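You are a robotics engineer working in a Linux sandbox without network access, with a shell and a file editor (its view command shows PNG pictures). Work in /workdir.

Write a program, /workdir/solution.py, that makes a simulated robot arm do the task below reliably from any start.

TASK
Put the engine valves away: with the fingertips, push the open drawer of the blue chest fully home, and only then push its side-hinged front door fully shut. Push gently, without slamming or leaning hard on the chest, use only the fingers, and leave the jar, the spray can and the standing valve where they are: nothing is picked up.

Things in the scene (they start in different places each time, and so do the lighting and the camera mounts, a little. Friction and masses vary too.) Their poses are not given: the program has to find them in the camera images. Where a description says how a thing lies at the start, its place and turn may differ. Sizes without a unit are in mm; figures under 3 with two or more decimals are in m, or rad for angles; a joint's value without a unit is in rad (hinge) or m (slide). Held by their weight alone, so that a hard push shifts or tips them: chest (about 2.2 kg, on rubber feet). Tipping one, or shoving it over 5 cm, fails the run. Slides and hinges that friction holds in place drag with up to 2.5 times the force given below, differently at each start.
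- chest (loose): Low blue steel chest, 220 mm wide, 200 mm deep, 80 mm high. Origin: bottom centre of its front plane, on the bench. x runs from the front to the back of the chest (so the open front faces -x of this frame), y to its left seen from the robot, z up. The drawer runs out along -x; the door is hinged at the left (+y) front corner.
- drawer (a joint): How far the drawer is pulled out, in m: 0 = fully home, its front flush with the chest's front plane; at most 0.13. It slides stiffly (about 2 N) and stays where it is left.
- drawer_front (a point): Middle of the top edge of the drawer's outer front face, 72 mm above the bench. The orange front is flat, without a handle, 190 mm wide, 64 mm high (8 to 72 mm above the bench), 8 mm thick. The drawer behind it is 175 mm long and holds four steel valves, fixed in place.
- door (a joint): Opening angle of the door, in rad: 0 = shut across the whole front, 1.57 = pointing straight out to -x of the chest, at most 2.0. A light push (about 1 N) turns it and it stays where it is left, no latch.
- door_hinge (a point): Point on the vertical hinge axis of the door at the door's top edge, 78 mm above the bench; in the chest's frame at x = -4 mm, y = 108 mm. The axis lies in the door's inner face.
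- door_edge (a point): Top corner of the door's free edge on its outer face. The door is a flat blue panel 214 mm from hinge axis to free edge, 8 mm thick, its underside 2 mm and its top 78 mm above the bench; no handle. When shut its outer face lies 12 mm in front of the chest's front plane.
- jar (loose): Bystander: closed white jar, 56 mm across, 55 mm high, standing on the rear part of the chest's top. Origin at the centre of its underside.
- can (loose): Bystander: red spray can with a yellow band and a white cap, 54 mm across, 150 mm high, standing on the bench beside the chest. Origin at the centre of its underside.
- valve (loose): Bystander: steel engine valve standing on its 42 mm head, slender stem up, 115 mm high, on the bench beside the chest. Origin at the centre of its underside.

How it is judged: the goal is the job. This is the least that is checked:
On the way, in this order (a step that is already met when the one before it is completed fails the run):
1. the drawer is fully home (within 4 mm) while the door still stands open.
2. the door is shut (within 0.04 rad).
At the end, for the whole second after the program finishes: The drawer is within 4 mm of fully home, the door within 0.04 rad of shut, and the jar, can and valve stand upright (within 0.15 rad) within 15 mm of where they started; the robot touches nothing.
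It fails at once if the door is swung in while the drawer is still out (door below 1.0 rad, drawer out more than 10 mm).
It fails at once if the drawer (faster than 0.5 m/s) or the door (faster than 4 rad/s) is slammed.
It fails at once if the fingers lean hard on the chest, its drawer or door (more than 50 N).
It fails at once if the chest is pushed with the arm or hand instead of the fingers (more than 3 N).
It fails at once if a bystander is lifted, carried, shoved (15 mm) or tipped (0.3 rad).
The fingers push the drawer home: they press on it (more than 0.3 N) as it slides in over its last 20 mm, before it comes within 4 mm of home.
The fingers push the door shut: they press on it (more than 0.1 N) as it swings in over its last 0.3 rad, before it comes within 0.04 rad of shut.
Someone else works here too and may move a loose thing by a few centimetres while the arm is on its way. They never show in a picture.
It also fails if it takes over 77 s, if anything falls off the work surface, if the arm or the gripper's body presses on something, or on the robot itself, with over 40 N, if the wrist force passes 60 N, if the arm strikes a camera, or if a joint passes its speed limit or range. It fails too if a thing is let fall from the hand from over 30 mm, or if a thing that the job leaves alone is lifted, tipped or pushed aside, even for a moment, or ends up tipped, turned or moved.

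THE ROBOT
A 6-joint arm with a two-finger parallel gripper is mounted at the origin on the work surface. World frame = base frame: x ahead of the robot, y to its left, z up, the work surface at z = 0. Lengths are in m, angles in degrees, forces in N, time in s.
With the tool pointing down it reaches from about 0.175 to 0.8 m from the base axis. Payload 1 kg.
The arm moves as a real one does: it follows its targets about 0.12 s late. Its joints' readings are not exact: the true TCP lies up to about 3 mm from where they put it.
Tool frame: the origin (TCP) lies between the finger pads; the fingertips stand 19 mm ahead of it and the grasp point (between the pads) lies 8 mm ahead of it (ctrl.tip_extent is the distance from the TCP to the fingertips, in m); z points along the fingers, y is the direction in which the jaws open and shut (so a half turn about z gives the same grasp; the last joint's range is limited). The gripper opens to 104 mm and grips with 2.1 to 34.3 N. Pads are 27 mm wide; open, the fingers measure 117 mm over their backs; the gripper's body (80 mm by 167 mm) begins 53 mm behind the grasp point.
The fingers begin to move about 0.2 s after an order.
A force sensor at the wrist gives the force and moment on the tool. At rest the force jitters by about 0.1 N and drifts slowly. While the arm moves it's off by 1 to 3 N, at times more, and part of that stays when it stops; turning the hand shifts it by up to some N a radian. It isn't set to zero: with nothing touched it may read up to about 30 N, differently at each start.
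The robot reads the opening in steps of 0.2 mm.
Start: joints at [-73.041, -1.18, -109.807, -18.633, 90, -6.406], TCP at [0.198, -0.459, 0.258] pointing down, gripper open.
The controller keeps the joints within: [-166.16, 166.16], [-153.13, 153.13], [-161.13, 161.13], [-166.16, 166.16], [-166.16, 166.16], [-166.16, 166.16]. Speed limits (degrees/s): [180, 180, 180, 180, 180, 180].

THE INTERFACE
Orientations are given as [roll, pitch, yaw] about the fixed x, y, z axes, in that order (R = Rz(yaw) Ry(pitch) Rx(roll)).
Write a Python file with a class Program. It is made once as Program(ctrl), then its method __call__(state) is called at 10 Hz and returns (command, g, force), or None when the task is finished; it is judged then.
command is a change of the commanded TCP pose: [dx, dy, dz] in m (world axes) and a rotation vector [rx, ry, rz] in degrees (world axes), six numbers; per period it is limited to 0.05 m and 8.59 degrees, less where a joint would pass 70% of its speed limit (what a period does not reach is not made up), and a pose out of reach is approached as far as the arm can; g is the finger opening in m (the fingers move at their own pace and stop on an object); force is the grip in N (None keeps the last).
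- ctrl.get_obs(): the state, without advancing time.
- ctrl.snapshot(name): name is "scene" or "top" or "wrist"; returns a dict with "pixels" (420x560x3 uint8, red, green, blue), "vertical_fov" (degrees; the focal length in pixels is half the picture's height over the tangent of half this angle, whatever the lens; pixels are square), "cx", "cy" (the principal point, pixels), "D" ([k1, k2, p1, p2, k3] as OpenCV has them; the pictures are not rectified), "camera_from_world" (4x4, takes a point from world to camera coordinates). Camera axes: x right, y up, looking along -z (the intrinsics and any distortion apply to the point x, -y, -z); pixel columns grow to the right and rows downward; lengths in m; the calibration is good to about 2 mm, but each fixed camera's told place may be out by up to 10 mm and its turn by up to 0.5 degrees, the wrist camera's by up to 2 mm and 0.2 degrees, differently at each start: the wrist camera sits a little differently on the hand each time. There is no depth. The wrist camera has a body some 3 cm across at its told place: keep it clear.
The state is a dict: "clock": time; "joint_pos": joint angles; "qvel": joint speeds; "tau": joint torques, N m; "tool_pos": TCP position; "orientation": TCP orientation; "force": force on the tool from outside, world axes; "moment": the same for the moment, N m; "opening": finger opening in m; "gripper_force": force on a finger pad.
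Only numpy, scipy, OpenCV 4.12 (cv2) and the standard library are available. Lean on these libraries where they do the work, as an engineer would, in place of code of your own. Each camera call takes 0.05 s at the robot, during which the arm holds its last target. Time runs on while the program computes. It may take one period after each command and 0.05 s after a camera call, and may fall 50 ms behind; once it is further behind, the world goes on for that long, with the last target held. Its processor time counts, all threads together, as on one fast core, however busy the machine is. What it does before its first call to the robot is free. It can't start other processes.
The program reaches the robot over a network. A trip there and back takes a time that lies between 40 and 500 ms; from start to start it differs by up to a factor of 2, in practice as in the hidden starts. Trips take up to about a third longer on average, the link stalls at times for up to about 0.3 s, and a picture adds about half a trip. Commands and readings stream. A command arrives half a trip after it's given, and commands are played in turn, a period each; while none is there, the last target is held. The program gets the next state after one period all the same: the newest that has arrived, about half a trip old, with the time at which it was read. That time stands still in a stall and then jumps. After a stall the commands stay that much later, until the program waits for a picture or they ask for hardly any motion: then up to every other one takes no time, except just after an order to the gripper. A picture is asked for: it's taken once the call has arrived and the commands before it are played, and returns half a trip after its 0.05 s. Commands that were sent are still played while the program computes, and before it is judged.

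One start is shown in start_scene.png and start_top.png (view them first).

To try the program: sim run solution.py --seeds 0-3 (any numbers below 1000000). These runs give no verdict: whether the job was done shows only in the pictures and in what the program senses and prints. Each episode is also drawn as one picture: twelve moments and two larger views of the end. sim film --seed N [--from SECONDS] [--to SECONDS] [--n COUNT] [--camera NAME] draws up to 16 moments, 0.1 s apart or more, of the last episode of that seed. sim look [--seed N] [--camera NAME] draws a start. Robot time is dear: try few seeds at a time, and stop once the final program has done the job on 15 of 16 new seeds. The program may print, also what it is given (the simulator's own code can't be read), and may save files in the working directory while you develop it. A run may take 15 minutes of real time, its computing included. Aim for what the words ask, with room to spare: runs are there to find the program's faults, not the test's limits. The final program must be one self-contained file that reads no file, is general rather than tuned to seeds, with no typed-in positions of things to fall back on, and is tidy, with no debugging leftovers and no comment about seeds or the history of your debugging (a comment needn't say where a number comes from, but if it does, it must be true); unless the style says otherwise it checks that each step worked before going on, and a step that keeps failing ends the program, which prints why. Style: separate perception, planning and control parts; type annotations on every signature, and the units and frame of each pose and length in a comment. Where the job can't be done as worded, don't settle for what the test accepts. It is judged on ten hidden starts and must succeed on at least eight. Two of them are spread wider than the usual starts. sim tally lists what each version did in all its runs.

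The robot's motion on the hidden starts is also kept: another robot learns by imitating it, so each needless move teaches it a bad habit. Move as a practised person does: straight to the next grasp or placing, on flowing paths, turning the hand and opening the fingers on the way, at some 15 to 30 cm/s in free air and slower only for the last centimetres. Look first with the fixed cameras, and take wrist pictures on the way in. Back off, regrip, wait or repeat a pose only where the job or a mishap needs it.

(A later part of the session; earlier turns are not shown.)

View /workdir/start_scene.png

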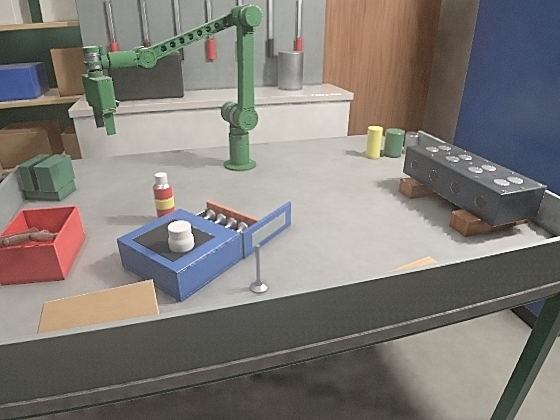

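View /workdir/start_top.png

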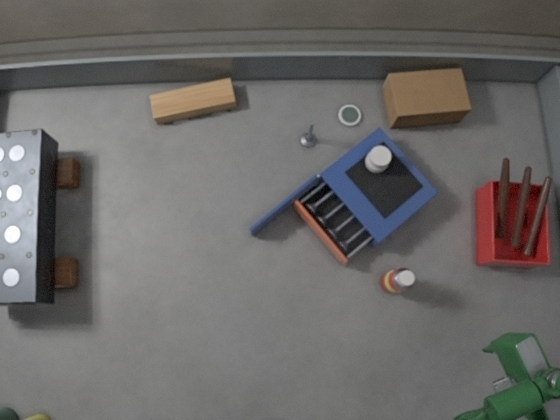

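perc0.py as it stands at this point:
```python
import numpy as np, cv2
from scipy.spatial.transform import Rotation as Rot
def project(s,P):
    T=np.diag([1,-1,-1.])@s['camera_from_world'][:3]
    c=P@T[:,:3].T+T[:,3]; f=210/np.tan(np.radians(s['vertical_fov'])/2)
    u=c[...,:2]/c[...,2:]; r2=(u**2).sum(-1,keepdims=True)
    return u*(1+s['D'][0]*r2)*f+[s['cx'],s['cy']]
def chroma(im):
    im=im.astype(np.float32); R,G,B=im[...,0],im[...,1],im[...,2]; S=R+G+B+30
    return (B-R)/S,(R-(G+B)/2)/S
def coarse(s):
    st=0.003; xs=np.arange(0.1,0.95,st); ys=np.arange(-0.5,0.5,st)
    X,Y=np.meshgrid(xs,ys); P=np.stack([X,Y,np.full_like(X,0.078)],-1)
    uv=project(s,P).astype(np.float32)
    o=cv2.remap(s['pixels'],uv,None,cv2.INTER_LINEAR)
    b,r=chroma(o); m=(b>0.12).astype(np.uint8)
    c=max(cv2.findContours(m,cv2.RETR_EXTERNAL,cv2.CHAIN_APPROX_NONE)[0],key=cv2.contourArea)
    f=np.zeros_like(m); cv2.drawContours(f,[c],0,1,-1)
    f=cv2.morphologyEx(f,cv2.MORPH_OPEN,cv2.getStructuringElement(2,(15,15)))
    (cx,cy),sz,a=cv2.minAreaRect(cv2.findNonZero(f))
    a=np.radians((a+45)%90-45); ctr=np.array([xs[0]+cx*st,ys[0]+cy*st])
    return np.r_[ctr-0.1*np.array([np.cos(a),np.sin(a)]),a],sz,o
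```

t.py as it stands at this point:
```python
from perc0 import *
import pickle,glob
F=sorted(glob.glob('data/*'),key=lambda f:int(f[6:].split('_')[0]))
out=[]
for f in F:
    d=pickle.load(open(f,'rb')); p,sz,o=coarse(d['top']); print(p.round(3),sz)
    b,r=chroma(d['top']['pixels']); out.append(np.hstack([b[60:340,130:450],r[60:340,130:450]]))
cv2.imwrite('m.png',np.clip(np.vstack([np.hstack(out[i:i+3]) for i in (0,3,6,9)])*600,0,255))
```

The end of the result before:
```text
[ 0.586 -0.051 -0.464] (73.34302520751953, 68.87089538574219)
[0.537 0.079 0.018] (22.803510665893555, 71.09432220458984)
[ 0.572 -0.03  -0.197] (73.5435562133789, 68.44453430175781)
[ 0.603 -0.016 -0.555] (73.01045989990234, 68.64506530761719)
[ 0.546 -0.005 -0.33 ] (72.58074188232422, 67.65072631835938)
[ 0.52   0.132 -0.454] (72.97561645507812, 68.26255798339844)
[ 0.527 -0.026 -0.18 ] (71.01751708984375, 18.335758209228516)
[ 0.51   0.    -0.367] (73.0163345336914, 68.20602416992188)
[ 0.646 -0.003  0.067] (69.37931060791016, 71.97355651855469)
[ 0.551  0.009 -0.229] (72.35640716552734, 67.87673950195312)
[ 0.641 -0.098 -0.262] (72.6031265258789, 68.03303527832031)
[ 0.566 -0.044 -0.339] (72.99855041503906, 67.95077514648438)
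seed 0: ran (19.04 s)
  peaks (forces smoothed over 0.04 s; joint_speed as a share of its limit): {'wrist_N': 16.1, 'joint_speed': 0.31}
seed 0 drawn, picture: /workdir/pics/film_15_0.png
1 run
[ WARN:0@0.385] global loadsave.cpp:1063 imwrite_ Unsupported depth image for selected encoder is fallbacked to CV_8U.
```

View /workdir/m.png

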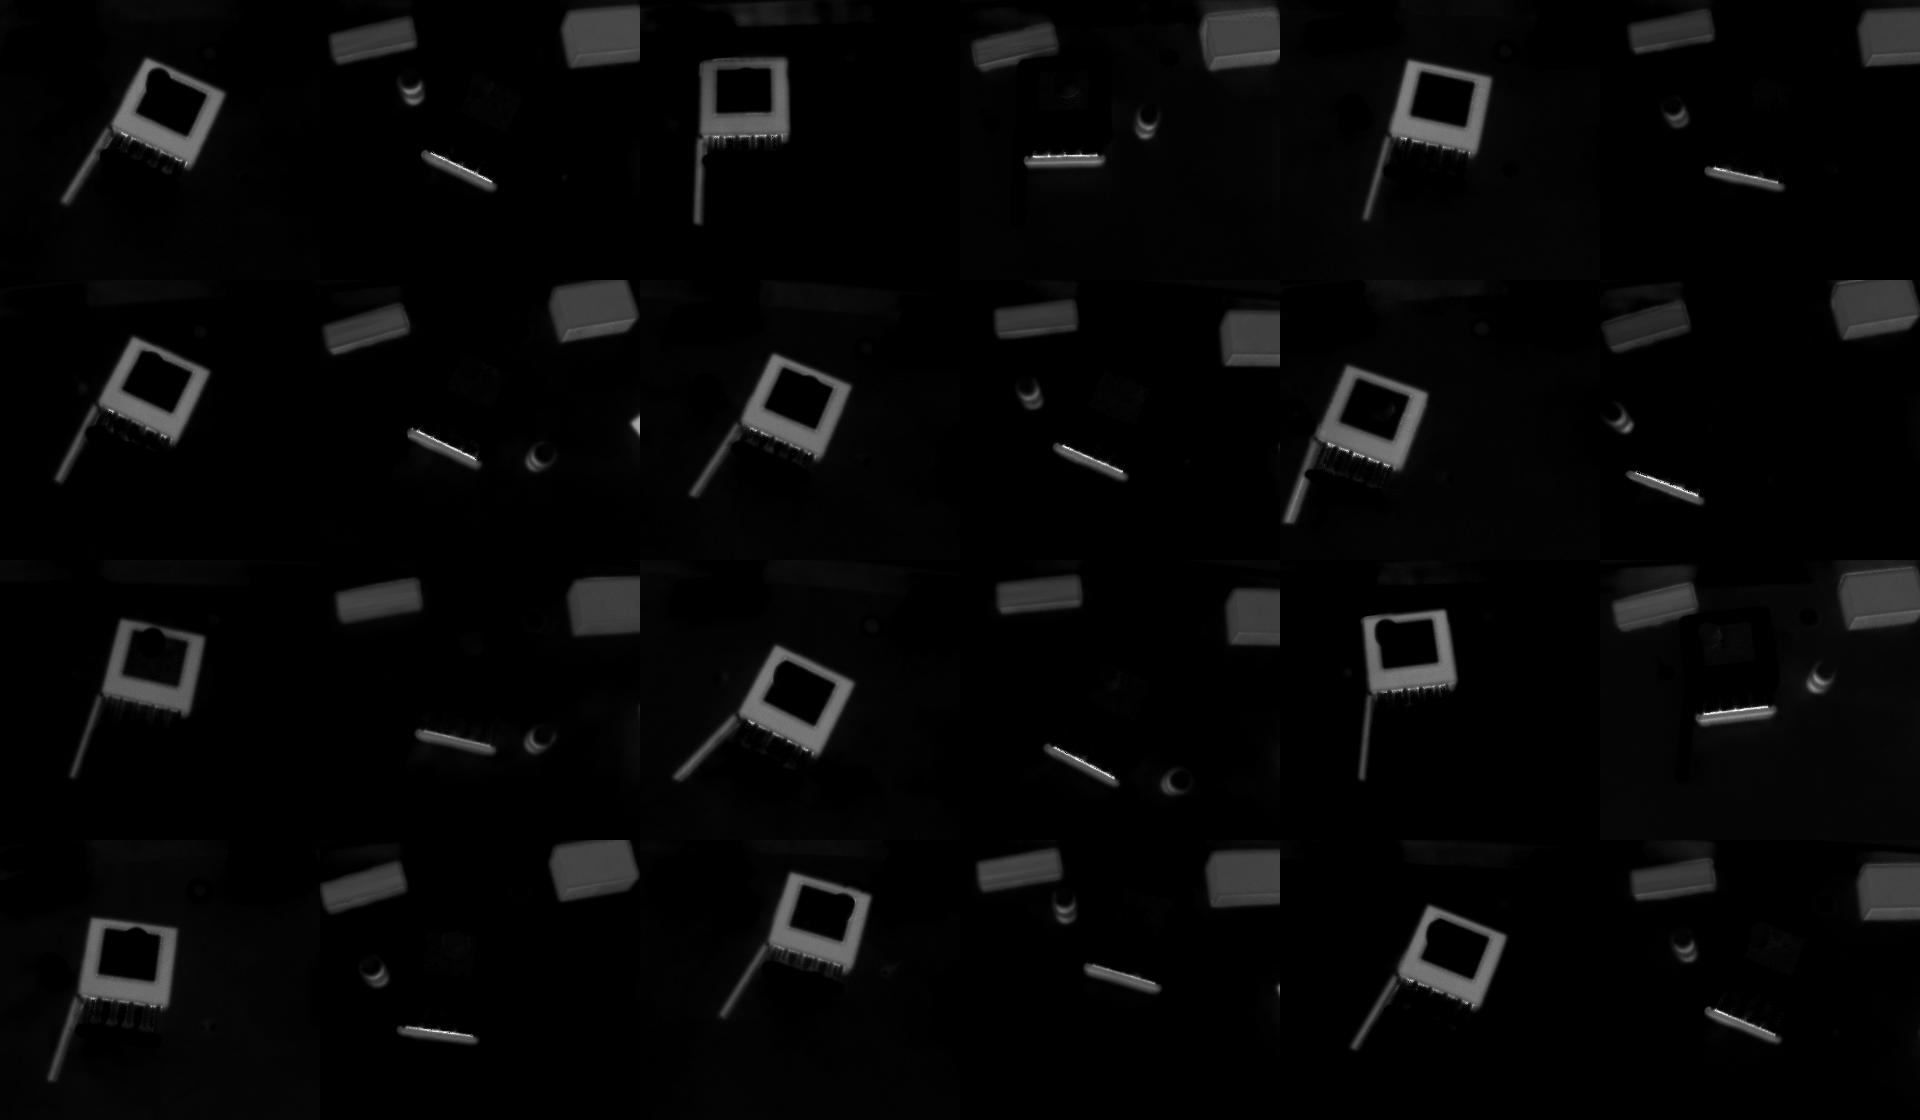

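```bash
cd /workdir; cat > t.py <<'E'
from perc0 import *
import pickle
np.set_printoptions(precision=4,suppress=True,linewidth=200)
log,pics=pickle.load(open('ex1.pkl','rb'))
I=[p[0]['pixels'][...,::-1] for p in pics]
cv2.imwrite('m.png',np.vstack([np.hstack(I[i:i+3]) for i in (0,3,6)]))
Rc=Rot.from_euler('z',-.464)
for st,p in log[1:]:
    print(round(st['clock'],2),Rc.inv().apply(p-[.586,-.051,0]),Rc.inv().apply(st['tool_pos']-[.586,-.051,0]),Rc.inv().apply(st['force']).round(1),st['orientation'].round(1),round(st['opening'],4),st['joint_pos'].round(0))
for s,st,p in pics:
    T=np.linalg.inv(s['camera_from_world']); R=Rot.from_euler('xyz',st['orientation'],degrees=True)
    print(st['clock'],R.inv().apply(T[:3,3]-st['tool_pos']),p-st['tool_pos'])
E
python3 t.py
```

View /workdir/m.png

View /workdir/pics/film_15_0.png

```text
0.27 [-0.1654 -0.5347  0.2547] [-0.1655 -0.5368  0.2548] [  0.3  18.1 -27.1] [-179.9    0.5  -66.6] 0.1038 [ -73.   -1. -110.  -18.   90.   -6.]
0.38 [-0.1654 -0.5284  0.2542] [-0.1655 -0.5367  0.255 ] [ -0.1  18.3 -26.7] [-179.9    0.5  -66.6] 0.1038 [ -73.   -1. -110.  -18.   90.   -6.]
0.47 [-0.1655 -0.518   0.2535] [-0.1655 -0.5367  0.2562] [  0.1  17.8 -27.3] [-179.9    0.2  -66.6] 0.1038 [ -73.   -1. -110.  -19.   90.   -6.]
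0.57 [-0.1655 -0.5036  0.2525] [-0.1653 -0.5319  0.2565] [ -1.   18.5 -28.4] [-179.9   -0.1  -66.3] 0.0922 [ -73.   -2. -111.  -19.   90.   -6.]
0.67 [-0.1655 -0.4856  0.2513] [-0.1651 -0.5237  0.2562] [ -0.3  18.2 -26.7] [-179.9   -0.5  -65.6] 0.0681 [ -72.   -3. -112.  -19.   90.   -6.]
0.78 [-0.1655 -0.4641  0.2498] [-0.1646 -0.5095  0.2554] [ -1.5  17.4 -26.1] [-179.7   -1.   -64.5] 0.0372 [ -71.   -5. -114.  -20.   90.   -6.]
0.86 [-0.1655 -0.4396  0.2481] [-0.1643 -0.496   0.2545] [  1.2  17.  -27.4] [-179.5   -1.5  -63.5] 0.0134 [ -70.   -6. -115.  -21.   91.   -6.]
0.97 [-0.1655 -0.4123  0.2462] [-0.1636 -0.4771  0.2534] [ -0.8  16.9 -27.7] [-179.3   -2.2  -62. ] 0.0011 [ -68.   -8. -118.  -22.   91.   -6.]
1.07 [-0.1655 -0.3828  0.2442] [-0.1641 -0.4585  0.2521] [ -1.   19.8 -27.1] [-179.1   -2.9  -60.8] 0.0005 [ -66.  -10. -120.  -23.   91.   -6.]
1.18 [-0.1655 -0.3515  0.2421] [-0.1642 -0.4315  0.2503] [  0.8  17.2 -27.1] [-178.9   -4.   -58.8] 0.0005 [ -64.  -13. -123.  -24.   91.   -5.]
1.27 [-0.1655 -0.3189  0.2398] [-0.1641 -0.4036  0.2484] [ -0.9  17.4 -27.2] [-178.7   -5.   -56.8] 0.0005 [ -61.  -15. -126.  -25.   92.   -4.]
1.36 [-0.1655 -0.2855  0.2375] [-0.1639 -0.3787  0.2467] [ -1.4  20.7 -28.8] [-178.6   -6.   -54.9] 0.0005 [ -58.  -18. -128.  -27.   92.   -3.]
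1.48 [-0.1656 -0.2518  0.2352] [-0.1638 -0.3419  0.2442] [ -0.2  18.4 -26.7] [-178.4   -7.4  -52.2] 0.0005 [ -53.  -21. -131.  -28.   92.   -1.]
1.55 [-0.1656 -0.2184  0.2329] [-0.1637 -0.3174  0.2425] [ -0.9  19.1 -26.8] [-178.3   -8.4  -50.4] 0.0005 [ -50.  -22. -133.  -29.   92.    0.]
1.68 [-0.1656 -0.1858  0.2306] [-0.1636 -0.2758  0.2395] [  0.   17.  -27.3] [-178.3  -10.   -47.2] 0.0005 [ -44.  -24. -136.  -32.   91.    3.]
1.77 [-0.1656 -0.1545  0.2285] [-0.1636 -0.2422  0.2372] [ -1.7  19.3 -28.1] [-178.3  -11.3  -44.7] 0.0005 [ -39.  -25. -138.  -34.   91.    6.]
1.88 [-0.1656 -0.125   0.2264] [-0.1637 -0.2083  0.2349] [  0.9  18.  -27.3] [-178.4  -12.6  -42.1] 0.0005 [ -34.  -25. -139.  -36.   90.    8.]
1.97 [-0.1656 -0.0977  0.2246] [-0.1638 -0.1779  0.2335] [  1.9  17.4 -27.7] [-178.3  -13.8  -39.9] 0.0005 [ -29.  -25. -140.  -38.   89.   11.]
2.08 [-0.1656 -0.0732  0.2229] [-0.1642 -0.1422  0.2311] [ -0.5  17.9 -27.4] [-178.5  -15.2  -37.3] 0.0005 [ -23.  -24. -140.  -41.   88.   14.]
2.17 [-0.1656 -0.0517  0.2214] [-0.1646 -0.1161  0.2292] [ -1.8  17.5 -27. ] [-178.6  -16.2  -35.3] 0.0005 [ -18.  -22. -140.  -44.   87.   16.]
2.26 [-0.1656 -0.0337  0.2201] [-0.1657 -0.0942  0.2261] [  0.1  19.1 -26.3] [-178.9  -16.8  -33.6] 0.0005 [ -15.  -21. -140.  -46.   86.   18.]
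2.38 [-0.1656 -0.0193  0.2192] [-0.1662 -0.0667  0.224 ] [ -1.3  17.1 -27.3] [-179.1  -17.8  -31.5] 0.0005 [ -10.  -18. -139.  -48.   84.   20.]
2.48 [-0.1656 -0.0089  0.2184] [-0.1664 -0.0465  0.2227] [ -1.3  18.2 -27.7] [-179.3  -18.6  -30. ] 0.0005 [  -7.  -16. -139.  -50.   84.   22.]
2.58 [-0.1657 -0.0026  0.218 ] [-0.1667 -0.0297  0.2215] [ -0.8  17.5 -26.9] [-179.5  -19.2  -28.7] 0.0005 [  -5.  -15. -138.  -51.   83.   23.]
2.66 [-0.1657 -0.0005  0.2179] [-0.1668 -0.0187  0.2208] [ -0.3  18.1 -27.5] [-179.7  -19.6  -27.8] 0.0005 [  -3.  -14. -138.  -52.   82.   23.]
3.04 [-0.1657 -0.0005  0.2179] [-0.1648 -0.002   0.2204] [ -0.3  18.1 -27.4] [179.9 -20.5 -26.6] 0.0005 [  -1.  -11. -137.  -54.   81.   24.]
3.13 [-0.1657 -0.0005  0.2179] [-0.1646 -0.002   0.2205] [ -0.1  18.1 -27.8] [179.9 -20.5 -26.6] 0.0005 [  -1.  -11. -137.  -54.   81.   24.]
3.23 [-0.1657 -0.0005  0.2179] [-0.1645 -0.002   0.2205] [  0.2  17.9 -27.6] [179.9 -20.5 -26.6] 0.0005 [  -1.  -11. -137.  -54.   81.   24.]
3.34 [-0.1657 -0.0005  0.2179] [-0.1645 -0.002   0.2205] [ -0.   17.9 -27.6] [179.9 -20.5 -26.6] 0.0005 [  -1.  -11. -137.  -54.   81.   24.]
3.44 [-0.1657 -0.0005  0.2179] [-0.1644 -0.002   0.2205] [ -0.   18.  -27.6] [179.9 -20.5 -26.6] 0.0005 [  -1.  -11. -137.  -54.   81.   24.]
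3.54 [-0.1657 -0.0005  0.2179] [-0.1644 -0.002   0.2205] [ -0.1  17.9 -27.6] [179.9 -20.5 -26.6] 0.0005 [  -1.  -11. -137.  -54.   81.   24.]
3.64 [-0.1657 -0.0005  0.2179] [-0.1644 -0.002   0.2205] [ -0.1  17.9 -27.6] [179.9 -20.5 -26.6] 0.0005 [  -1.  -11. -137.  -54.   81.   24.]
3.74 [-0.1657 -0.0005  0.2179] [-0.1644 -0.002   0.2206] [ -0.2  17.8 -27.5] [179.9 -20.5 -26.6] 0.0005 [  -1.  -11. -137.  -54.   81.   24.]
3.83 [-0.1657 -0.0005  0.2179] [-0.1644 -0.002   0.2206] [ -0.4  17.8 -27.6] [179.9 -20.5 -26.6] 0.0005 [  -1.  -11. -137.  -54.   81.   24.]
3.93 [-0.1657 -0.0005  0.2179] [-0.1644 -0.002   0.2206] [ -0.3  17.9 -27.9] [179.9 -20.5 -26.6] 0.0005 [  -1.  -11. -137.  -54.   81.   24.]
4.3 [-0.1653 -0.0005  0.2148] [-0.1644 -0.0021  0.2206] [ -0.1  18.  -27.5] [179.9 -20.5 -26.6] 0.0005 [  -1.  -11. -137.  -54.   81.   24.]
4.4 [-0.1642 -0.0005  0.2061] [-0.1641 -0.002   0.2205] [ -0.8  17.8 -27.4] [179.9 -20.5 -26.6] 0.0005 [  -1.  -11. -137.  -54.   81.   24.]
4.5 [-0.1626 -0.0005  0.1932] [-0.1628 -0.0016  0.2192] [ -0.1  17.9 -27. ] [-180.   -20.7  -26.6] 0.0005 [  -1.  -11. -137.  -55.   81.   24.]
4.6 [-0.1607 -0.0005  0.1779] [-0.1622 -0.0017  0.2122] [ -0.2  18.5 -27.2] [180.  -20.7 -26.6] 0.0005 [  -1.  -10. -137.  -56.   81.   24.]
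4.67 [-0.1587 -0.0005  0.1625] [-0.1612 -0.0018  0.2047] [  0.1  16.9 -27.3] [179.9 -20.7 -26.6] 0.0005 [  -1.   -9. -138.  -58.   81.   24.]
4.8 [-0.1571 -0.0005  0.1496] [-0.159  -0.0018  0.1876] [ -0.5  17.2 -28. ] [179.9 -20.6 -26.6] 0.0005 [  -1.   -5. -139.  -62.   81.   24.]
4.91 [-0.156  -0.0005  0.1409] [-0.1571 -0.0018  0.1712] [  0.8  17.9 -27.3] [179.9 -20.6 -26.6] 0.0005 [  -1.   -2. -139.  -66.   81.   24.]
5.0 [-0.1557 -0.0005  0.1379] [-0.1558 -0.0021  0.1588] [  0.6  17.6 -27.8] [179.9 -20.5 -26.6] 0.0005 [  -1.    0. -140.  -69.   81.   24.]
5.37 [-0.1557 -0.0005  0.1379] [-0.1534 -0.0032  0.1411] [ -0.2  18.  -27.5] [179.9 -20.5 -26.7] 0.0005 [  -2.    4. -140.  -73.   81.   24.]
5.45 [-0.1557 -0.0005  0.1379] [-0.1535 -0.003   0.141 ] [ -0.4  17.8 -27.3] [179.9 -20.5 -26.7] 0.0005 [  -2.    4. -140.  -73.   81.   24.]
5.57 [-0.1557 -0.0005  0.1379] [-0.1538 -0.0026  0.1408] [ -0.3  17.5 -27.4] [179.9 -20.5 -26.7] 0.0005 [  -2.    4. -140.  -73.   81.   24.]
5.65 [-0.1557 -0.0005  0.1379] [-0.154  -0.0024  0.1408] [ -0.6  17.8 -27.3] [179.9 -20.5 -26.6] 0.0005 [  -2.    4. -140.  -73.   81.   24.]
5.77 [-0.1557 -0.0005  0.1379] [-0.1542 -0.0022  0.1407] [ -0.1  17.8 -27.6] [179.9 -20.5 -26.6] 0.0005 [  -2.    4. -140.  -73.   81.   24.]
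5.87 [-0.1557 -0.0005  0.1379] [-0.1543 -0.0021  0.1406] [ -0.2  17.9 -27.4] [179.9 -20.5 -26.6] 0.0005 [  -1.    4. -140.  -73.   81.   24.]
5.97 [-0.1557 -0.0005  0.1379] [-0.1543 -0.0021  0.1406] [ -0.1  17.7 -27.3] [179.9 -20.5 -26.6] 0.0005 [  -1.    4. -140.  -73.   81.   24.]
6.07 [-0.1557 -0.0005  0.1379] [-0.1543 -0.0021  0.1406] [ -0.2  18.  -27.4] [179.9 -20.5 -26.6] 0.0005 [  -1.    4. -140.  -73.   81.   24.]
6.17 [-0.1557 -0.0005  0.1379] [-0.1543 -0.0021  0.1406] [ -0.5  17.9 -27.5] [179.9 -20.5 -26.6] 0.0005 [  -1.    4. -140.  -73.   81.   24.]
6.27 [-0.1557 -0.0005  0.1379] [-0.1543 -0.0021  0.1406] [ -0.1  17.7 -27.6] [179.9 -20.5 -26.6] 0.0005 [  -1.    4. -140.  -73.   81.   24.]
6.61 [-0.1557 -0.0005  0.1352] [-0.1543 -0.0021  0.1406] [ -0.2  18.1 -27.8] [179.9 -20.5 -26.6] 0.0005 [  -1.    4. -140.  -73.   81.   24.]
6.71 [-0.1557 -0.0005  0.1276] [-0.1543 -0.002   0.1403] [ -0.   18.2 -27.3] [179.9 -20.5 -26.6] 0.0005 [  -1.    4. -140.  -73.   81.   24.]
6.78 [-0.1557 -0.0005  0.1162] [-0.1543 -0.002   0.139 ] [ -0.7  17.4 -27.5] [179.9 -20.5 -26.6] 0.0005 [  -1.    4. -141.  -74.   81.   24.]
6.9 [-0.1557 -0.0005  0.1029] [-0.1545 -0.0016  0.1336] [ -0.8  17.3 -25.7] [179.9 -20.5 -26.5] 0.0005 [  -1.    5. -141.  -75.   81.   24.]
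7.0 [-0.1557 -0.0005  0.0895] [-0.1547 -0.0008  0.1257] [ -0.4  17.9 -26.9] [179.9 -20.5 -26.4] 0.0005 [  -1.    7. -141.  -77.   81.   24.]
7.11 [-0.1557 -0.0005  0.0781] [-0.155  -0.0005  0.1129] [ -0.9  18.1 -26.7] [179.9 -20.5 -26.3] 0.0005 [  -1.   10. -141.  -80.   81.   24.]
7.22 [-0.1557 -0.0005  0.0705] [-0.1551 -0.0005  0.0987] [ -1.1  18.4 -27.7] [179.9 -20.5 -26.3] 0.0005 [  -1.   13. -141.  -83.   81.   24.]
7.31 [-0.1557 -0.0005  0.0679] [-0.1552 -0.0006  0.0874] [ -0.1  18.3 -27.5] [179.9 -20.4 -26.3] 0.0005 [  -1.   16. -142.  -86.   81.   24.]
7.41 [-0.1557 -0.0005  0.0679] [-0.1552 -0.001   0.0778] [ -1.1  18.3 -27.4] [179.9 -20.4 -26.4] 0.0005 [  -1.   18. -142.  -88.   81.   24.]
7.5 [-0.1557 -0.0005  0.0679] [-0.155  -0.0018  0.0726] [ -0.4  18.2 -27.2] [179.9 -20.4 -26.5] 0.0005 [  -1.   20. -142.  -90.   81.   24.]
7.61 [-0.1557 -0.0005  0.0679] [-0.1549 -0.0021  0.0706] [ -0.6  18.4 -27.9] [179.9 -20.4 -26.5] 0.0005 [  -1.   20. -142.  -90.   81.   24.]
7.7 [-0.1557 -0.0005  0.0679] [-0.1549 -0.0021  0.0704] [ -0.3  18.2 -27.6] [179.9 -20.4 -26.5] 0.0005 [  -1.   20. -142.  -90.   81.   24.]
7.81 [-0.1557 -0.0005  0.0679] [-0.1548 -0.0021  0.0704] [ -0.1  18.2 -27.8] [179.9 -20.5 -26.5] 0.0005 [  -1.   20. -142.  -90.   81.   24.]
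8.16 [-0.1544 -0.0005  0.0679] [-0.1546 -0.0021  0.0704] [ -0.2  18.2 -27.5] [179.9 -20.5 -26.5] 0.0005 [  -1.   20. -142.  -90.   81.   24.]
8.27 [-0.1509 -0.0005  0.0679] [-0.1544 -0.0021  0.0705] [ -0.4  18.3 -27.5] [179.9 -20.5 -26.6] 0.0005 [  -1.   20. -142.  -90.   81.   24.]
8.36 [-0.1451 -0.0005  0.0679] [-0.1535 -0.0018  0.0707] [ -0.2  17.  -27.2] [179.9 -20.5 -26.5] 0.0005 [  -1.   20. -141.  -90.   81.   24.]
8.44 [-0.1375 -0.0005  0.0679] [-0.1518 -0.0011  0.0707] [ -0.9  17.3 -27.4] [179.9 -20.5 -26.4] 0.0005 [  -2.   20. -141.  -90.   81.   23.]
8.56 [-0.1282 -0.0005  0.0679] [-0.1463 -0.0011  0.0706] [ -0.5  17.6 -27.4] [179.9 -20.5 -26.4] 0.0005 [  -2.   21. -140.  -90.   82.   23.]
8.66 [-0.1176 -0.0005  0.0679] [-0.1392 -0.0014  0.0706] [  0.2  16.4 -28.4] [179.9 -20.5 -26.5] 0.0005 [  -2.   21. -139.  -89.   82.   23.]
8.76 [-0.1064 -0.0005  0.0679] [-0.1305 -0.0017  0.0706] [  0.8  19.  -27.4] [179.9 -20.5 -26.5] 0.0005 [  -3.   22. -138.  -89.   82.   22.]
8.86 [-0.0949 -0.0005  0.0679] [-0.1204 -0.0019  0.0706] [ -1.   17.5 -28.7] [179.9 -20.5 -26.5] 0.0005 [  -3.   23. -136.  -88.   82.   22.]
8.95 [-0.0837 -0.0005  0.0679] [-0.1104 -0.002   0.0706] [ -1.6  15.9 -28. ] [179.9 -20.5 -26.5] 0.0005 [  -4.   24. -135.  -88.   82.   21.]
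9.05 [-0.0732 -0.0005  0.0679] [-0.0991 -0.0021  0.0706] [ -0.9  16.5 -27.1] [179.9 -20.5 -26.6] 0.0005 [  -5.   24. -133.  -87.   82.   21.]
9.16 [-0.0638 -0.0005  0.0679] [-0.0875 -0.0021  0.0704] [ -3.9  17.5 -24.3] [179.9 -20.5 -26.6] 0.0005 [  -5.   25. -131.  -86.   83.   20.]
9.26 [-0.0562 -0.0005  0.0679] [-0.0771 -0.0021  0.0704] [ -3.6  17.  -24.8] [179.9 -20.5 -26.6] 0.0005 [  -6.   26. -130.  -85.   83.   20.]
9.34 [-0.0504 -0.0005  0.0679] [-0.0696 -0.0021  0.0704] [ -3.6  17.6 -25.1] [179.9 -20.5 -26.6] 0.0005 [  -6.   27. -129.  -85.   83.   19.]
9.44 [-0.0469 -0.0005  0.0679] [-0.061  -0.0022  0.0705] [ -4.5  17.2 -24. ] [179.9 -20.5 -26.6] 0.0005 [  -6.   27. -127.  -84.   83.   19.]
9.55 [-0.0457 -0.0005  0.0679] [-0.0533 -0.0022  0.0705] [ -3.5  17.  -25.8] [179.9 -20.5 -26.6] 0.0005 [  -7.   28. -126.  -83.   83.   19.]
9.65 [-0.0457 -0.0005  0.0679] [-0.0482 -0.0022  0.0705] [ -2.5  16.3 -25.3] [179.9 -20.5 -26.6] 0.0005 [  -7.   29. -125.  -83.   83.   19.]
9.76 [-0.0457 -0.0005  0.0679] [-0.0453 -0.0023  0.0705] [ -2.8  16.8 -25.7] [179.9 -20.5 -26.6] 0.0005 [  -7.   29. -125.  -83.   83.   18.]
9.86 [-0.0457 -0.0005  0.0679] [-0.0445 -0.0023  0.0705] [ -3.4  16.7 -25.7] [179.9 -20.5 -26.6] 0.0005 [  -7.   29. -125.  -83.   83.   18.]
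9.96 [-0.0457 -0.0005  0.0679] [-0.0444 -0.0023  0.0705] [ -3.   16.7 -25.4] [179.9 -20.5 -26.6] 0.0005 [  -7.   29. -125.  -83.   83.   18.]
10.06 [-0.0457 -0.0005  0.0679] [-0.0443 -0.0022  0.0705] [ -3.   17.  -25.4] [179.9 -20.5 -26.6] 0.0005 [  -7.   29. -125.  -83.   83.   18.]
10.41 [-0.0447 -0.0005  0.0679] [-0.0443 -0.0023  0.0705] [ -3.3  16.6 -25.6] [179.9 -20.5 -26.6] 0.0005 [  -7.   29. -125.  -83.   83.   18.]
10.52 [-0.0437 -0.0005  0.0679] [-0.0442 -0.0022  0.0705] [ -3.3  16.6 -25.6] [179.8 -20.5 -26.6] 0.0005 [  -7.   29. -125.  -83.   83.   18.]
10.61 [-0.0427 -0.0005  0.0679] [-0.0436 -0.0022  0.0705] [ -3.1  16.4 -25.7] [179.8 -20.5 -26.6] 0.0005 [  -7.   29. -124.  -83.   83.   18.]
10.72 [-0.0417 -0.0005  0.0679] [-0.0425 -0.0022  0.0705] [ -3.1  16.4 -25.5] [179.8 -20.5 -26.6] 0.0005 [  -7.   29. -124.  -83.   83.   18.]
10.82 [-0.0407 -0.0005  0.0679] [-0.0416 -0.0022  0.0705] [ -3.4  16.2 -25.7] [179.8 -20.5 -26.6] 0.0005 [  -7.   29. -124.  -83.   83.   18.]
10.89 [-0.0397 -0.0005  0.0679] [-0.0409 -0.0022  0.0705] [ -3.2  16.5 -25.5] [179.9 -20.5 -26.6] 0.0005 [  -7.   29. -124.  -82.   83.   18.]
11.02 [-0.0387 -0.0005  0.0679] [-0.0396 -0.0023  0.0705] [ -3.1  16.6 -26.1] [179.9 -20.5 -26.6] 0.0005 [  -7.   29. -124.  -82.   83.   18.]
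11.12 [-0.0377 -0.0005  0.0679] [-0.0386 -0.0023  0.0705] [ -3.6  15.9 -26.4] [179.9 -20.5 -26.6] 0.0005 [  -7.   29. -124.  -82.   83.   18.]
11.19 [-0.0367 -0.0005  0.0679] [-0.0378 -0.0023  0.0705] [ -3.9  16.6 -26.4] [179.9 -20.5 -26.6] 0.0005 [  -7.   29. -123.  -82.   83.   18.]
11.31 [-0.0357 -0.0005  0.0679] [-0.0367 -0.0023  0.0705] [ -3.6  16.2 -26.2] [179.9 -20.5 -26.6] 0.0005 [  -7.   29. -123.  -82.   83.   18.]
11.41 [-0.0347 -0.0005  0.0679] [-0.0357 -0.0023  0.0705] [ -3.1  16.2 -26.5] [179.9 -20.5 -26.6] 0.0005 [  -7.   30. -123.  -82.   83.   18.]
11.52 [-0.0337 -0.0005  0.0679] [-0.0346 -0.0023  0.0706] [ -3.5  16.6 -26.4] [179.9 -20.5 -26.6] 0.0005 [  -7.   30. -123.  -82.   83.   18.]
11.62 [-0.0327 -0.0005  0.0679] [-0.0336 -0.0023  0.0706] [ -3.6  16.5 -25.6] [179.9 -20.5 -26.6] 0.0005 [  -7.   30. -123.  -82.   83.   18.]
11.72 [-0.0317 -0.0005  0.0679] [-0.0326 -0.0023  0.0706] [ -3.2  16.5 -25.9] [179.9 -20.5 -26.6] 0.0005 [  -7.   30. -123.  -82.   83.   18.]
11.81 [-0.0307 -0.0005  0.0679] [-0.0317 -0.0023  0.0706] [ -3.3  16.6 -26. ] [179.9 -20.5 -26.6] 0.0005 [  -7.   30. -122.  -82.   83.   18.]
11.93 [-0.0297 -0.0005  0.0679] [-0.0305 -0.0023  0.0706] [ -2.8  16.6 -25.9] [179.9 -20.5 -26.6] 0.0005 [  -8.   30. -122.  -82.   83.   18.]
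12.02 [-0.0287 -0.0005  0.0679] [-0.0296 -0.0023  0.0706] [ -3.   16.3 -26.6] [179.9 -20.5 -26.6] 0.0005 [  -8.   30. -122.  -82.   83.   18.]
12.12 [-0.0277 -0.0005  0.0679] [-0.0286 -0.0023  0.0706] [ -3.   16.8 -26. ] [179.9 -20.5 -26.6] 0.0005 [  -8.   30. -122.  -82.   83.   18.]
12.2 [-0.0267 -0.0005  0.0679] [-0.0278 -0.0023  0.0706] [ -3.1  16.6 -25.8] [179.9 -20.5 -26.6] 0.0005 [  -8.   30. -122.  -81.   83.   18.]
12.32 [-0.0257 -0.0005  0.0679] [-0.0266 -0.0023  0.0706] [ -3.6  17.  -26.2] [179.9 -20.5 -26.6] 0.0005 [  -8.   30. -122.  -81.   83.   18.]
12.43 [-0.0247 -0.0005  0.0679] [-0.0255 -0.0023  0.0706] [ -3.8  16.9 -26.3] [179.9 -20.5 -26.6] 0.0005 [  -8.   30. -121.  -81.   83.   18.]
12.51 [-0.0237 -0.0005  0.0679] [-0.0247 -0.0023  0.0706] [ -3.5  17.4 -26.2] [179.9 -20.5 -26.6] 0.0005 [  -8.   30. -121.  -81.   83.   18.]
12.62 [-0.0227 -0.0005  0.0679] [-0.0236 -0.0023  0.0706] [ -3.4  16.9 -25.7] [179.9 -20.5 -26.6] 0.0005 [  -8.   31. -121.  -81.   83.   18.]
12.72 [-0.0217 -0.0005  0.0679] [-0.0226 -0.0023  0.0706] [ -3.5  16.6 -26.3] [179.9 -20.5 -26.6] 0.0005 [  -8.   31. -121.  -81.   83.   18.]
12.81 [-0.0207 -0.0005  0.0679] [-0.0217 -0.0024  0.0706] [ -3.4  17.5 -26. ] [179.9 -20.5 -26.6] 0.0005 [  -8.   31. -121.  -81.   83.   18.]
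12.9 [-0.0197 -0.0005  0.0679] [-0.0208 -0.0024  0.0706] [ -3.4  16.8 -26. ] [179.9 -20.5 -26.6] 0.0005 [  -8.   31. -121.  -81.   83.   18.]
13.01 [-0.0187 -0.0005  0.0679] [-0.0202 -0.0023  0.0705] [ -7.   14.7 -23. ] [179.8 -20.5 -26.6] 0.0005 [  -8.   31. -121.  -81.   83.   18.]
13.11 [-0.0177 -0.0005  0.0679] [-0.02   -0.0022  0.0703] [-12.6  13.4 -19.6] [179.7 -20.5 -26.5] 0.0005 [  -8.   31. -120.  -81.   83.   18.]
13.22 [-0.0177 -0.0005  0.0679] [-0.0194 -0.0019  0.0703] [-12.2  13.2 -19.6] [179.7 -20.5 -26.5] 0.0005 [  -8.   31. -120.  -81.   83.   18.]
13.31 [-0.0177 -0.0005  0.0679] [-0.0187 -0.0014  0.0703] [-12.2  12.9 -20.1] [179.7 -20.5 -26.4] 0.0005 [  -8.   31. -120.  -81.   83.   17.]
13.41 [-0.0177 -0.0005  0.0679] [-0.0183 -0.0012  0.0703] [-12.6  13.1 -19.9] [179.7 -20.5 -26.4] 0.0005 [  -8.   31. -120.  -81.   83.   17.]
13.53 [-0.0177 -0.0005  0.0679] [-0.0182 -0.0012  0.0703] [-12.9  13.1 -19.6] [179.7 -20.5 -26.4] 0.0005 [  -8.   31. -120.  -81.   83.   17.]
13.62 [-0.0177 -0.0005  0.0679] [-0.0182 -0.0012  0.0703] [-13.   13.3 -19.7] [179.7 -20.5 -26.4] 0.0005 [  -8.   31. -120.  -81.   83.   17.]
13.72 [-0.0177 -0.0005  0.0679] [-0.0182 -0.0012  0.0703] [-13.1  13.1 -19.7] [179.7 -20.5 -26.4] 0.0005 [  -8.   31. -120.  -81.   83.   17.]
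13.82 [-0.0177 -0.0005  0.0679] [-0.0182 -0.0012  0.0703] [-12.8  13.2 -19.7] [179.7 -20.5 -26.4] 0.0005 [  -8.   31. -120.  -81.   83.   17.]
13.92 [-0.0177 -0.0005  0.0679] [-0.0182 -0.0012  0.0703] [-13.2  13.1 -19.8] [179.7 -20.5 -26.4] 0.0005 [  -8.   31. -120.  -81.   83.   17.]
14.28 [-0.0195 -0.0005  0.0701] [-0.0182 -0.0012  0.0703] [-13.   13.2 -19.6] [179.7 -20.5 -26.4] 0.0005 [  -8.   31. -120.  -81.   83.   17.]
14.36 [-0.0247 -0.0005  0.0766] [-0.0182 -0.0012  0.0703] [-13.1  13.1 -19.7] [179.7 -20.5 -26.4] 0.0005 [  -8.   31. -120.  -81.   83.   17.]
14.47 [-0.0325 -0.0005  0.0864] [-0.0185 -0.0013  0.0707] [ -3.3  16.2 -27.2] [179.8 -20.3 -26.4] 0.0005 [  -8.   31. -120.  -80.   83.   17.]
14.57 [-0.0417 -0.0005  0.0979] [-0.0201 -0.0029  0.0769] [  0.4  17.1 -27.2] [179.9 -20.5 -26.7] 0.0005 [  -8.   30. -121.  -80.   83.   18.]
14.68 [-0.0508 -0.0005  0.1093] [-0.0266 -0.0018  0.0853] [ -0.1  17.8 -27.9] [-179.9  -20.5  -26.6] 0.0005 [  -8.   28. -122.  -79.   84.   18.]
14.77 [-0.0586 -0.0005  0.1191] [-0.0339 -0.0017  0.0945] [ -0.5  18.6 -26. ] [-179.9  -20.5  -26.6] 0.0005 [  -7.   26. -123.  -78.   84.   18.]
14.88 [-0.0638 -0.0005  0.1256] [-0.0433 -0.0018  0.1068] [  0.3  16.8 -28.6] [-179.9  -20.5  -26.6] 0.0005 [  -7.   23. -124.  -77.   83.   18.]
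14.97 [-0.0657 -0.0005  0.1279] [-0.0516 -0.0013  0.1173] [ -1.3  18.  -27.5] [-179.9  -20.6  -26.6] 0.0005 [  -7.   20. -126.  -75.   83.   19.]
15.07 [-0.0657 -0.0005  0.1279] [-0.0585  0.0002  0.1253] [ -1.1  18.  -26.5] [-179.8  -20.6  -26.4] 0.0005 [  -6.   18. -126.  -74.   83.   19.]
15.16 [-0.0657 -0.0005  0.1279] [-0.0619 -0.0001  0.129 ] [ -1.2  17.6 -27.6] [-179.9  -20.6  -26.4] 0.0005 [  -6.   17. -127.  -74.   83.   19.]
15.27 [-0.0657 -0.0005  0.1279] [-0.0637 -0.0008  0.1304] [ -0.2  17.8 -27.5] [-180.   -20.5  -26.5] 0.0005 [  -6.   17. -127.  -73.   83.   19.]
15.38 [-0.0657 -0.0005  0.1279] [-0.0643 -0.0011  0.1305] [  0.   17.7 -27.6] [180.  -20.5 -26.5] 0.0005 [  -6.   17. -127.  -73.   83.   19.]
15.47 [-0.0657 -0.0005  0.1279] [-0.0645 -0.0013  0.1304] [ -0.3  17.6 -27.8] [179.9 -20.5 -26.5] 0.0005 [  -6.   17. -127.  -73.   83.   19.]
15.82 [-0.0668  0.0026  0.1279] [-0.0644 -0.0019  0.1306] [ -0.2  18.  -27.8] [179.9 -20.5 -26.5] 0.0005 [  -6.   17. -127.  -73.   83.   19.]
15.93 [-0.0703  0.0116  0.1279] [-0.0644 -0.002   0.1305] [ -0.2  18.3 -28. ] [179.9 -20.5 -26.6] 0.0005 [  -6.   17. -127.  -73.   83.   19.]
16.03 [-0.0759  0.0259  0.1279] [-0.0645 -0.0022  0.1303] [  0.3  17.8 -27.3] [179.9 -20.5 -26.9] 0.0005 [  -6.   17. -127.  -73.   83.   20.]
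16.13 [-0.0832  0.0445  0.1279] [-0.0677  0.0046  0.13  ] [  0.3  17.4 -28.3] [179.8 -20.4 -26.8] 0.0005 [  -5.   17. -127.  -73.   82.   20.]
16.21 [-0.0916  0.0662  0.1279] [-0.071   0.0139  0.1308] [  0.6  16.6 -28.1] [179.9 -20.5 -26.7] 0.0005 [  -4.   17. -127.  -73.   82.   21.]
16.32 [-0.1007  0.0895  0.1279] [-0.0776  0.0316  0.1311] [  0.3  17.9 -27.4] [179.9 -20.5 -26.5] 0.0005 [  -2.   17. -126.  -72.   81.   23.]
16.4 [-0.1098  0.1128  0.1279] [-0.0839  0.048   0.1311] [ -1.3  15.7 -26.6] [179.9 -20.5 -26.5] 0.0005 [   0.   17. -126.  -71.   81.   25.]
16.52 [-0.1182  0.1345  0.1279] [-0.0946  0.0757  0.1311] [ -1.1  18.8 -26.7] [179.9 -20.5 -26.5] 0.0005 [   4.   18. -125.  -70.   80.   29.]
16.63 [-0.1255  0.1531  0.1279] [-0.1043  0.1007  0.1311] [  0.1  18.7 -27.8] [179.9 -20.5 -26.6] 0.0005 [   7.   18. -123.  -69.   79.   32.]
16.73 [-0.131   0.1674  0.1279] [-0.1128  0.1217  0.1312] [ -1.1  19.6 -27.7] [180.  -20.5 -26.6] 0.0005 [  10.   19. -122.  -68.   78.   34.]
16.83 [-0.1345  0.1764  0.1279] [-0.1223  0.1444  0.1312] [ -0.2  18.6 -27.2] [180.  -20.5 -26.4] 0.0005 [  12.   20. -120.  -66.   77.   37.]
16.93 [-0.1357  0.1795  0.1279] [-0.1286  0.1603  0.1312] [  0.9  17.8 -28. ] [-180.   -20.5  -26.4] 0.0005 [  14.   20. -119.  -65.   77.   39.]
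17.02 [-0.1357  0.1795  0.1279] [-0.1322  0.1697  0.1311] [ -0.8  18.2 -26.9] [180.  -20.5 -26.4] 0.0005 [  15.   21. -118.  -65.   77.   40.]
17.13 [-0.1357  0.1795  0.1279] [-0.1345  0.1764  0.1309] [ -0.6  18.2 -26.5] [179.9 -20.5 -26.5] 0.0005 [  16.   21. -118.  -64.   76.   41.]
17.21 [-0.1357  0.1795  0.1279] [-0.1347  0.1776  0.1307] [ -0.3  18.  -27.9] [179.9 -20.5 -26.5] 0.0005 [  16.   21. -117.  -64.   76.   41.]
17.32 [-0.1357  0.1795  0.1279] [-0.1345  0.1778  0.1306] [ -0.4  17.7 -27.9] [179.9 -20.5 -26.6] 0.0005 [  16.   21. -117.  -64.   76.   41.]
17.42 [-0.1357  0.1795  0.1279] [-0.1345  0.1778  0.1306] [ -0.3  17.5 -27.9] [179.9 -20.5 -26.6] 0.0005 [  16.   21. -117.  -64.   76.   41.]
2.925 [ 0.0683 -0.0132 -0.1281] [ 0.0006  0.002  -0.0025]
4.1917 [ 0.0684 -0.0158 -0.1281] [-0.0005  0.0019 -0.0027]
5.275 [ 0.0696 -0.0159 -0.1323] [-0.0008  0.0035 -0.0037]
6.4833 [ 0.0685 -0.0158 -0.1281] [-0.0005  0.002  -0.0027]
8.0583 [ 0.0684 -0.0158 -0.1281] [-0.0001  0.0018 -0.0025]
10.3083 [ 0.0685 -0.0158 -0.1281] [-0.0004  0.0022 -0.0027]
14.175 [ 0.0685 -0.0158 -0.1281] [ 0.0008  0.0004 -0.0025]
15.7417 [ 0.0684 -0.016  -0.1281] [-0.0005  0.0017 -0.0027]
17.6667 [ 0.0684 -0.0158 -0.1281] [-0.0004  0.002  -0.0027]
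```

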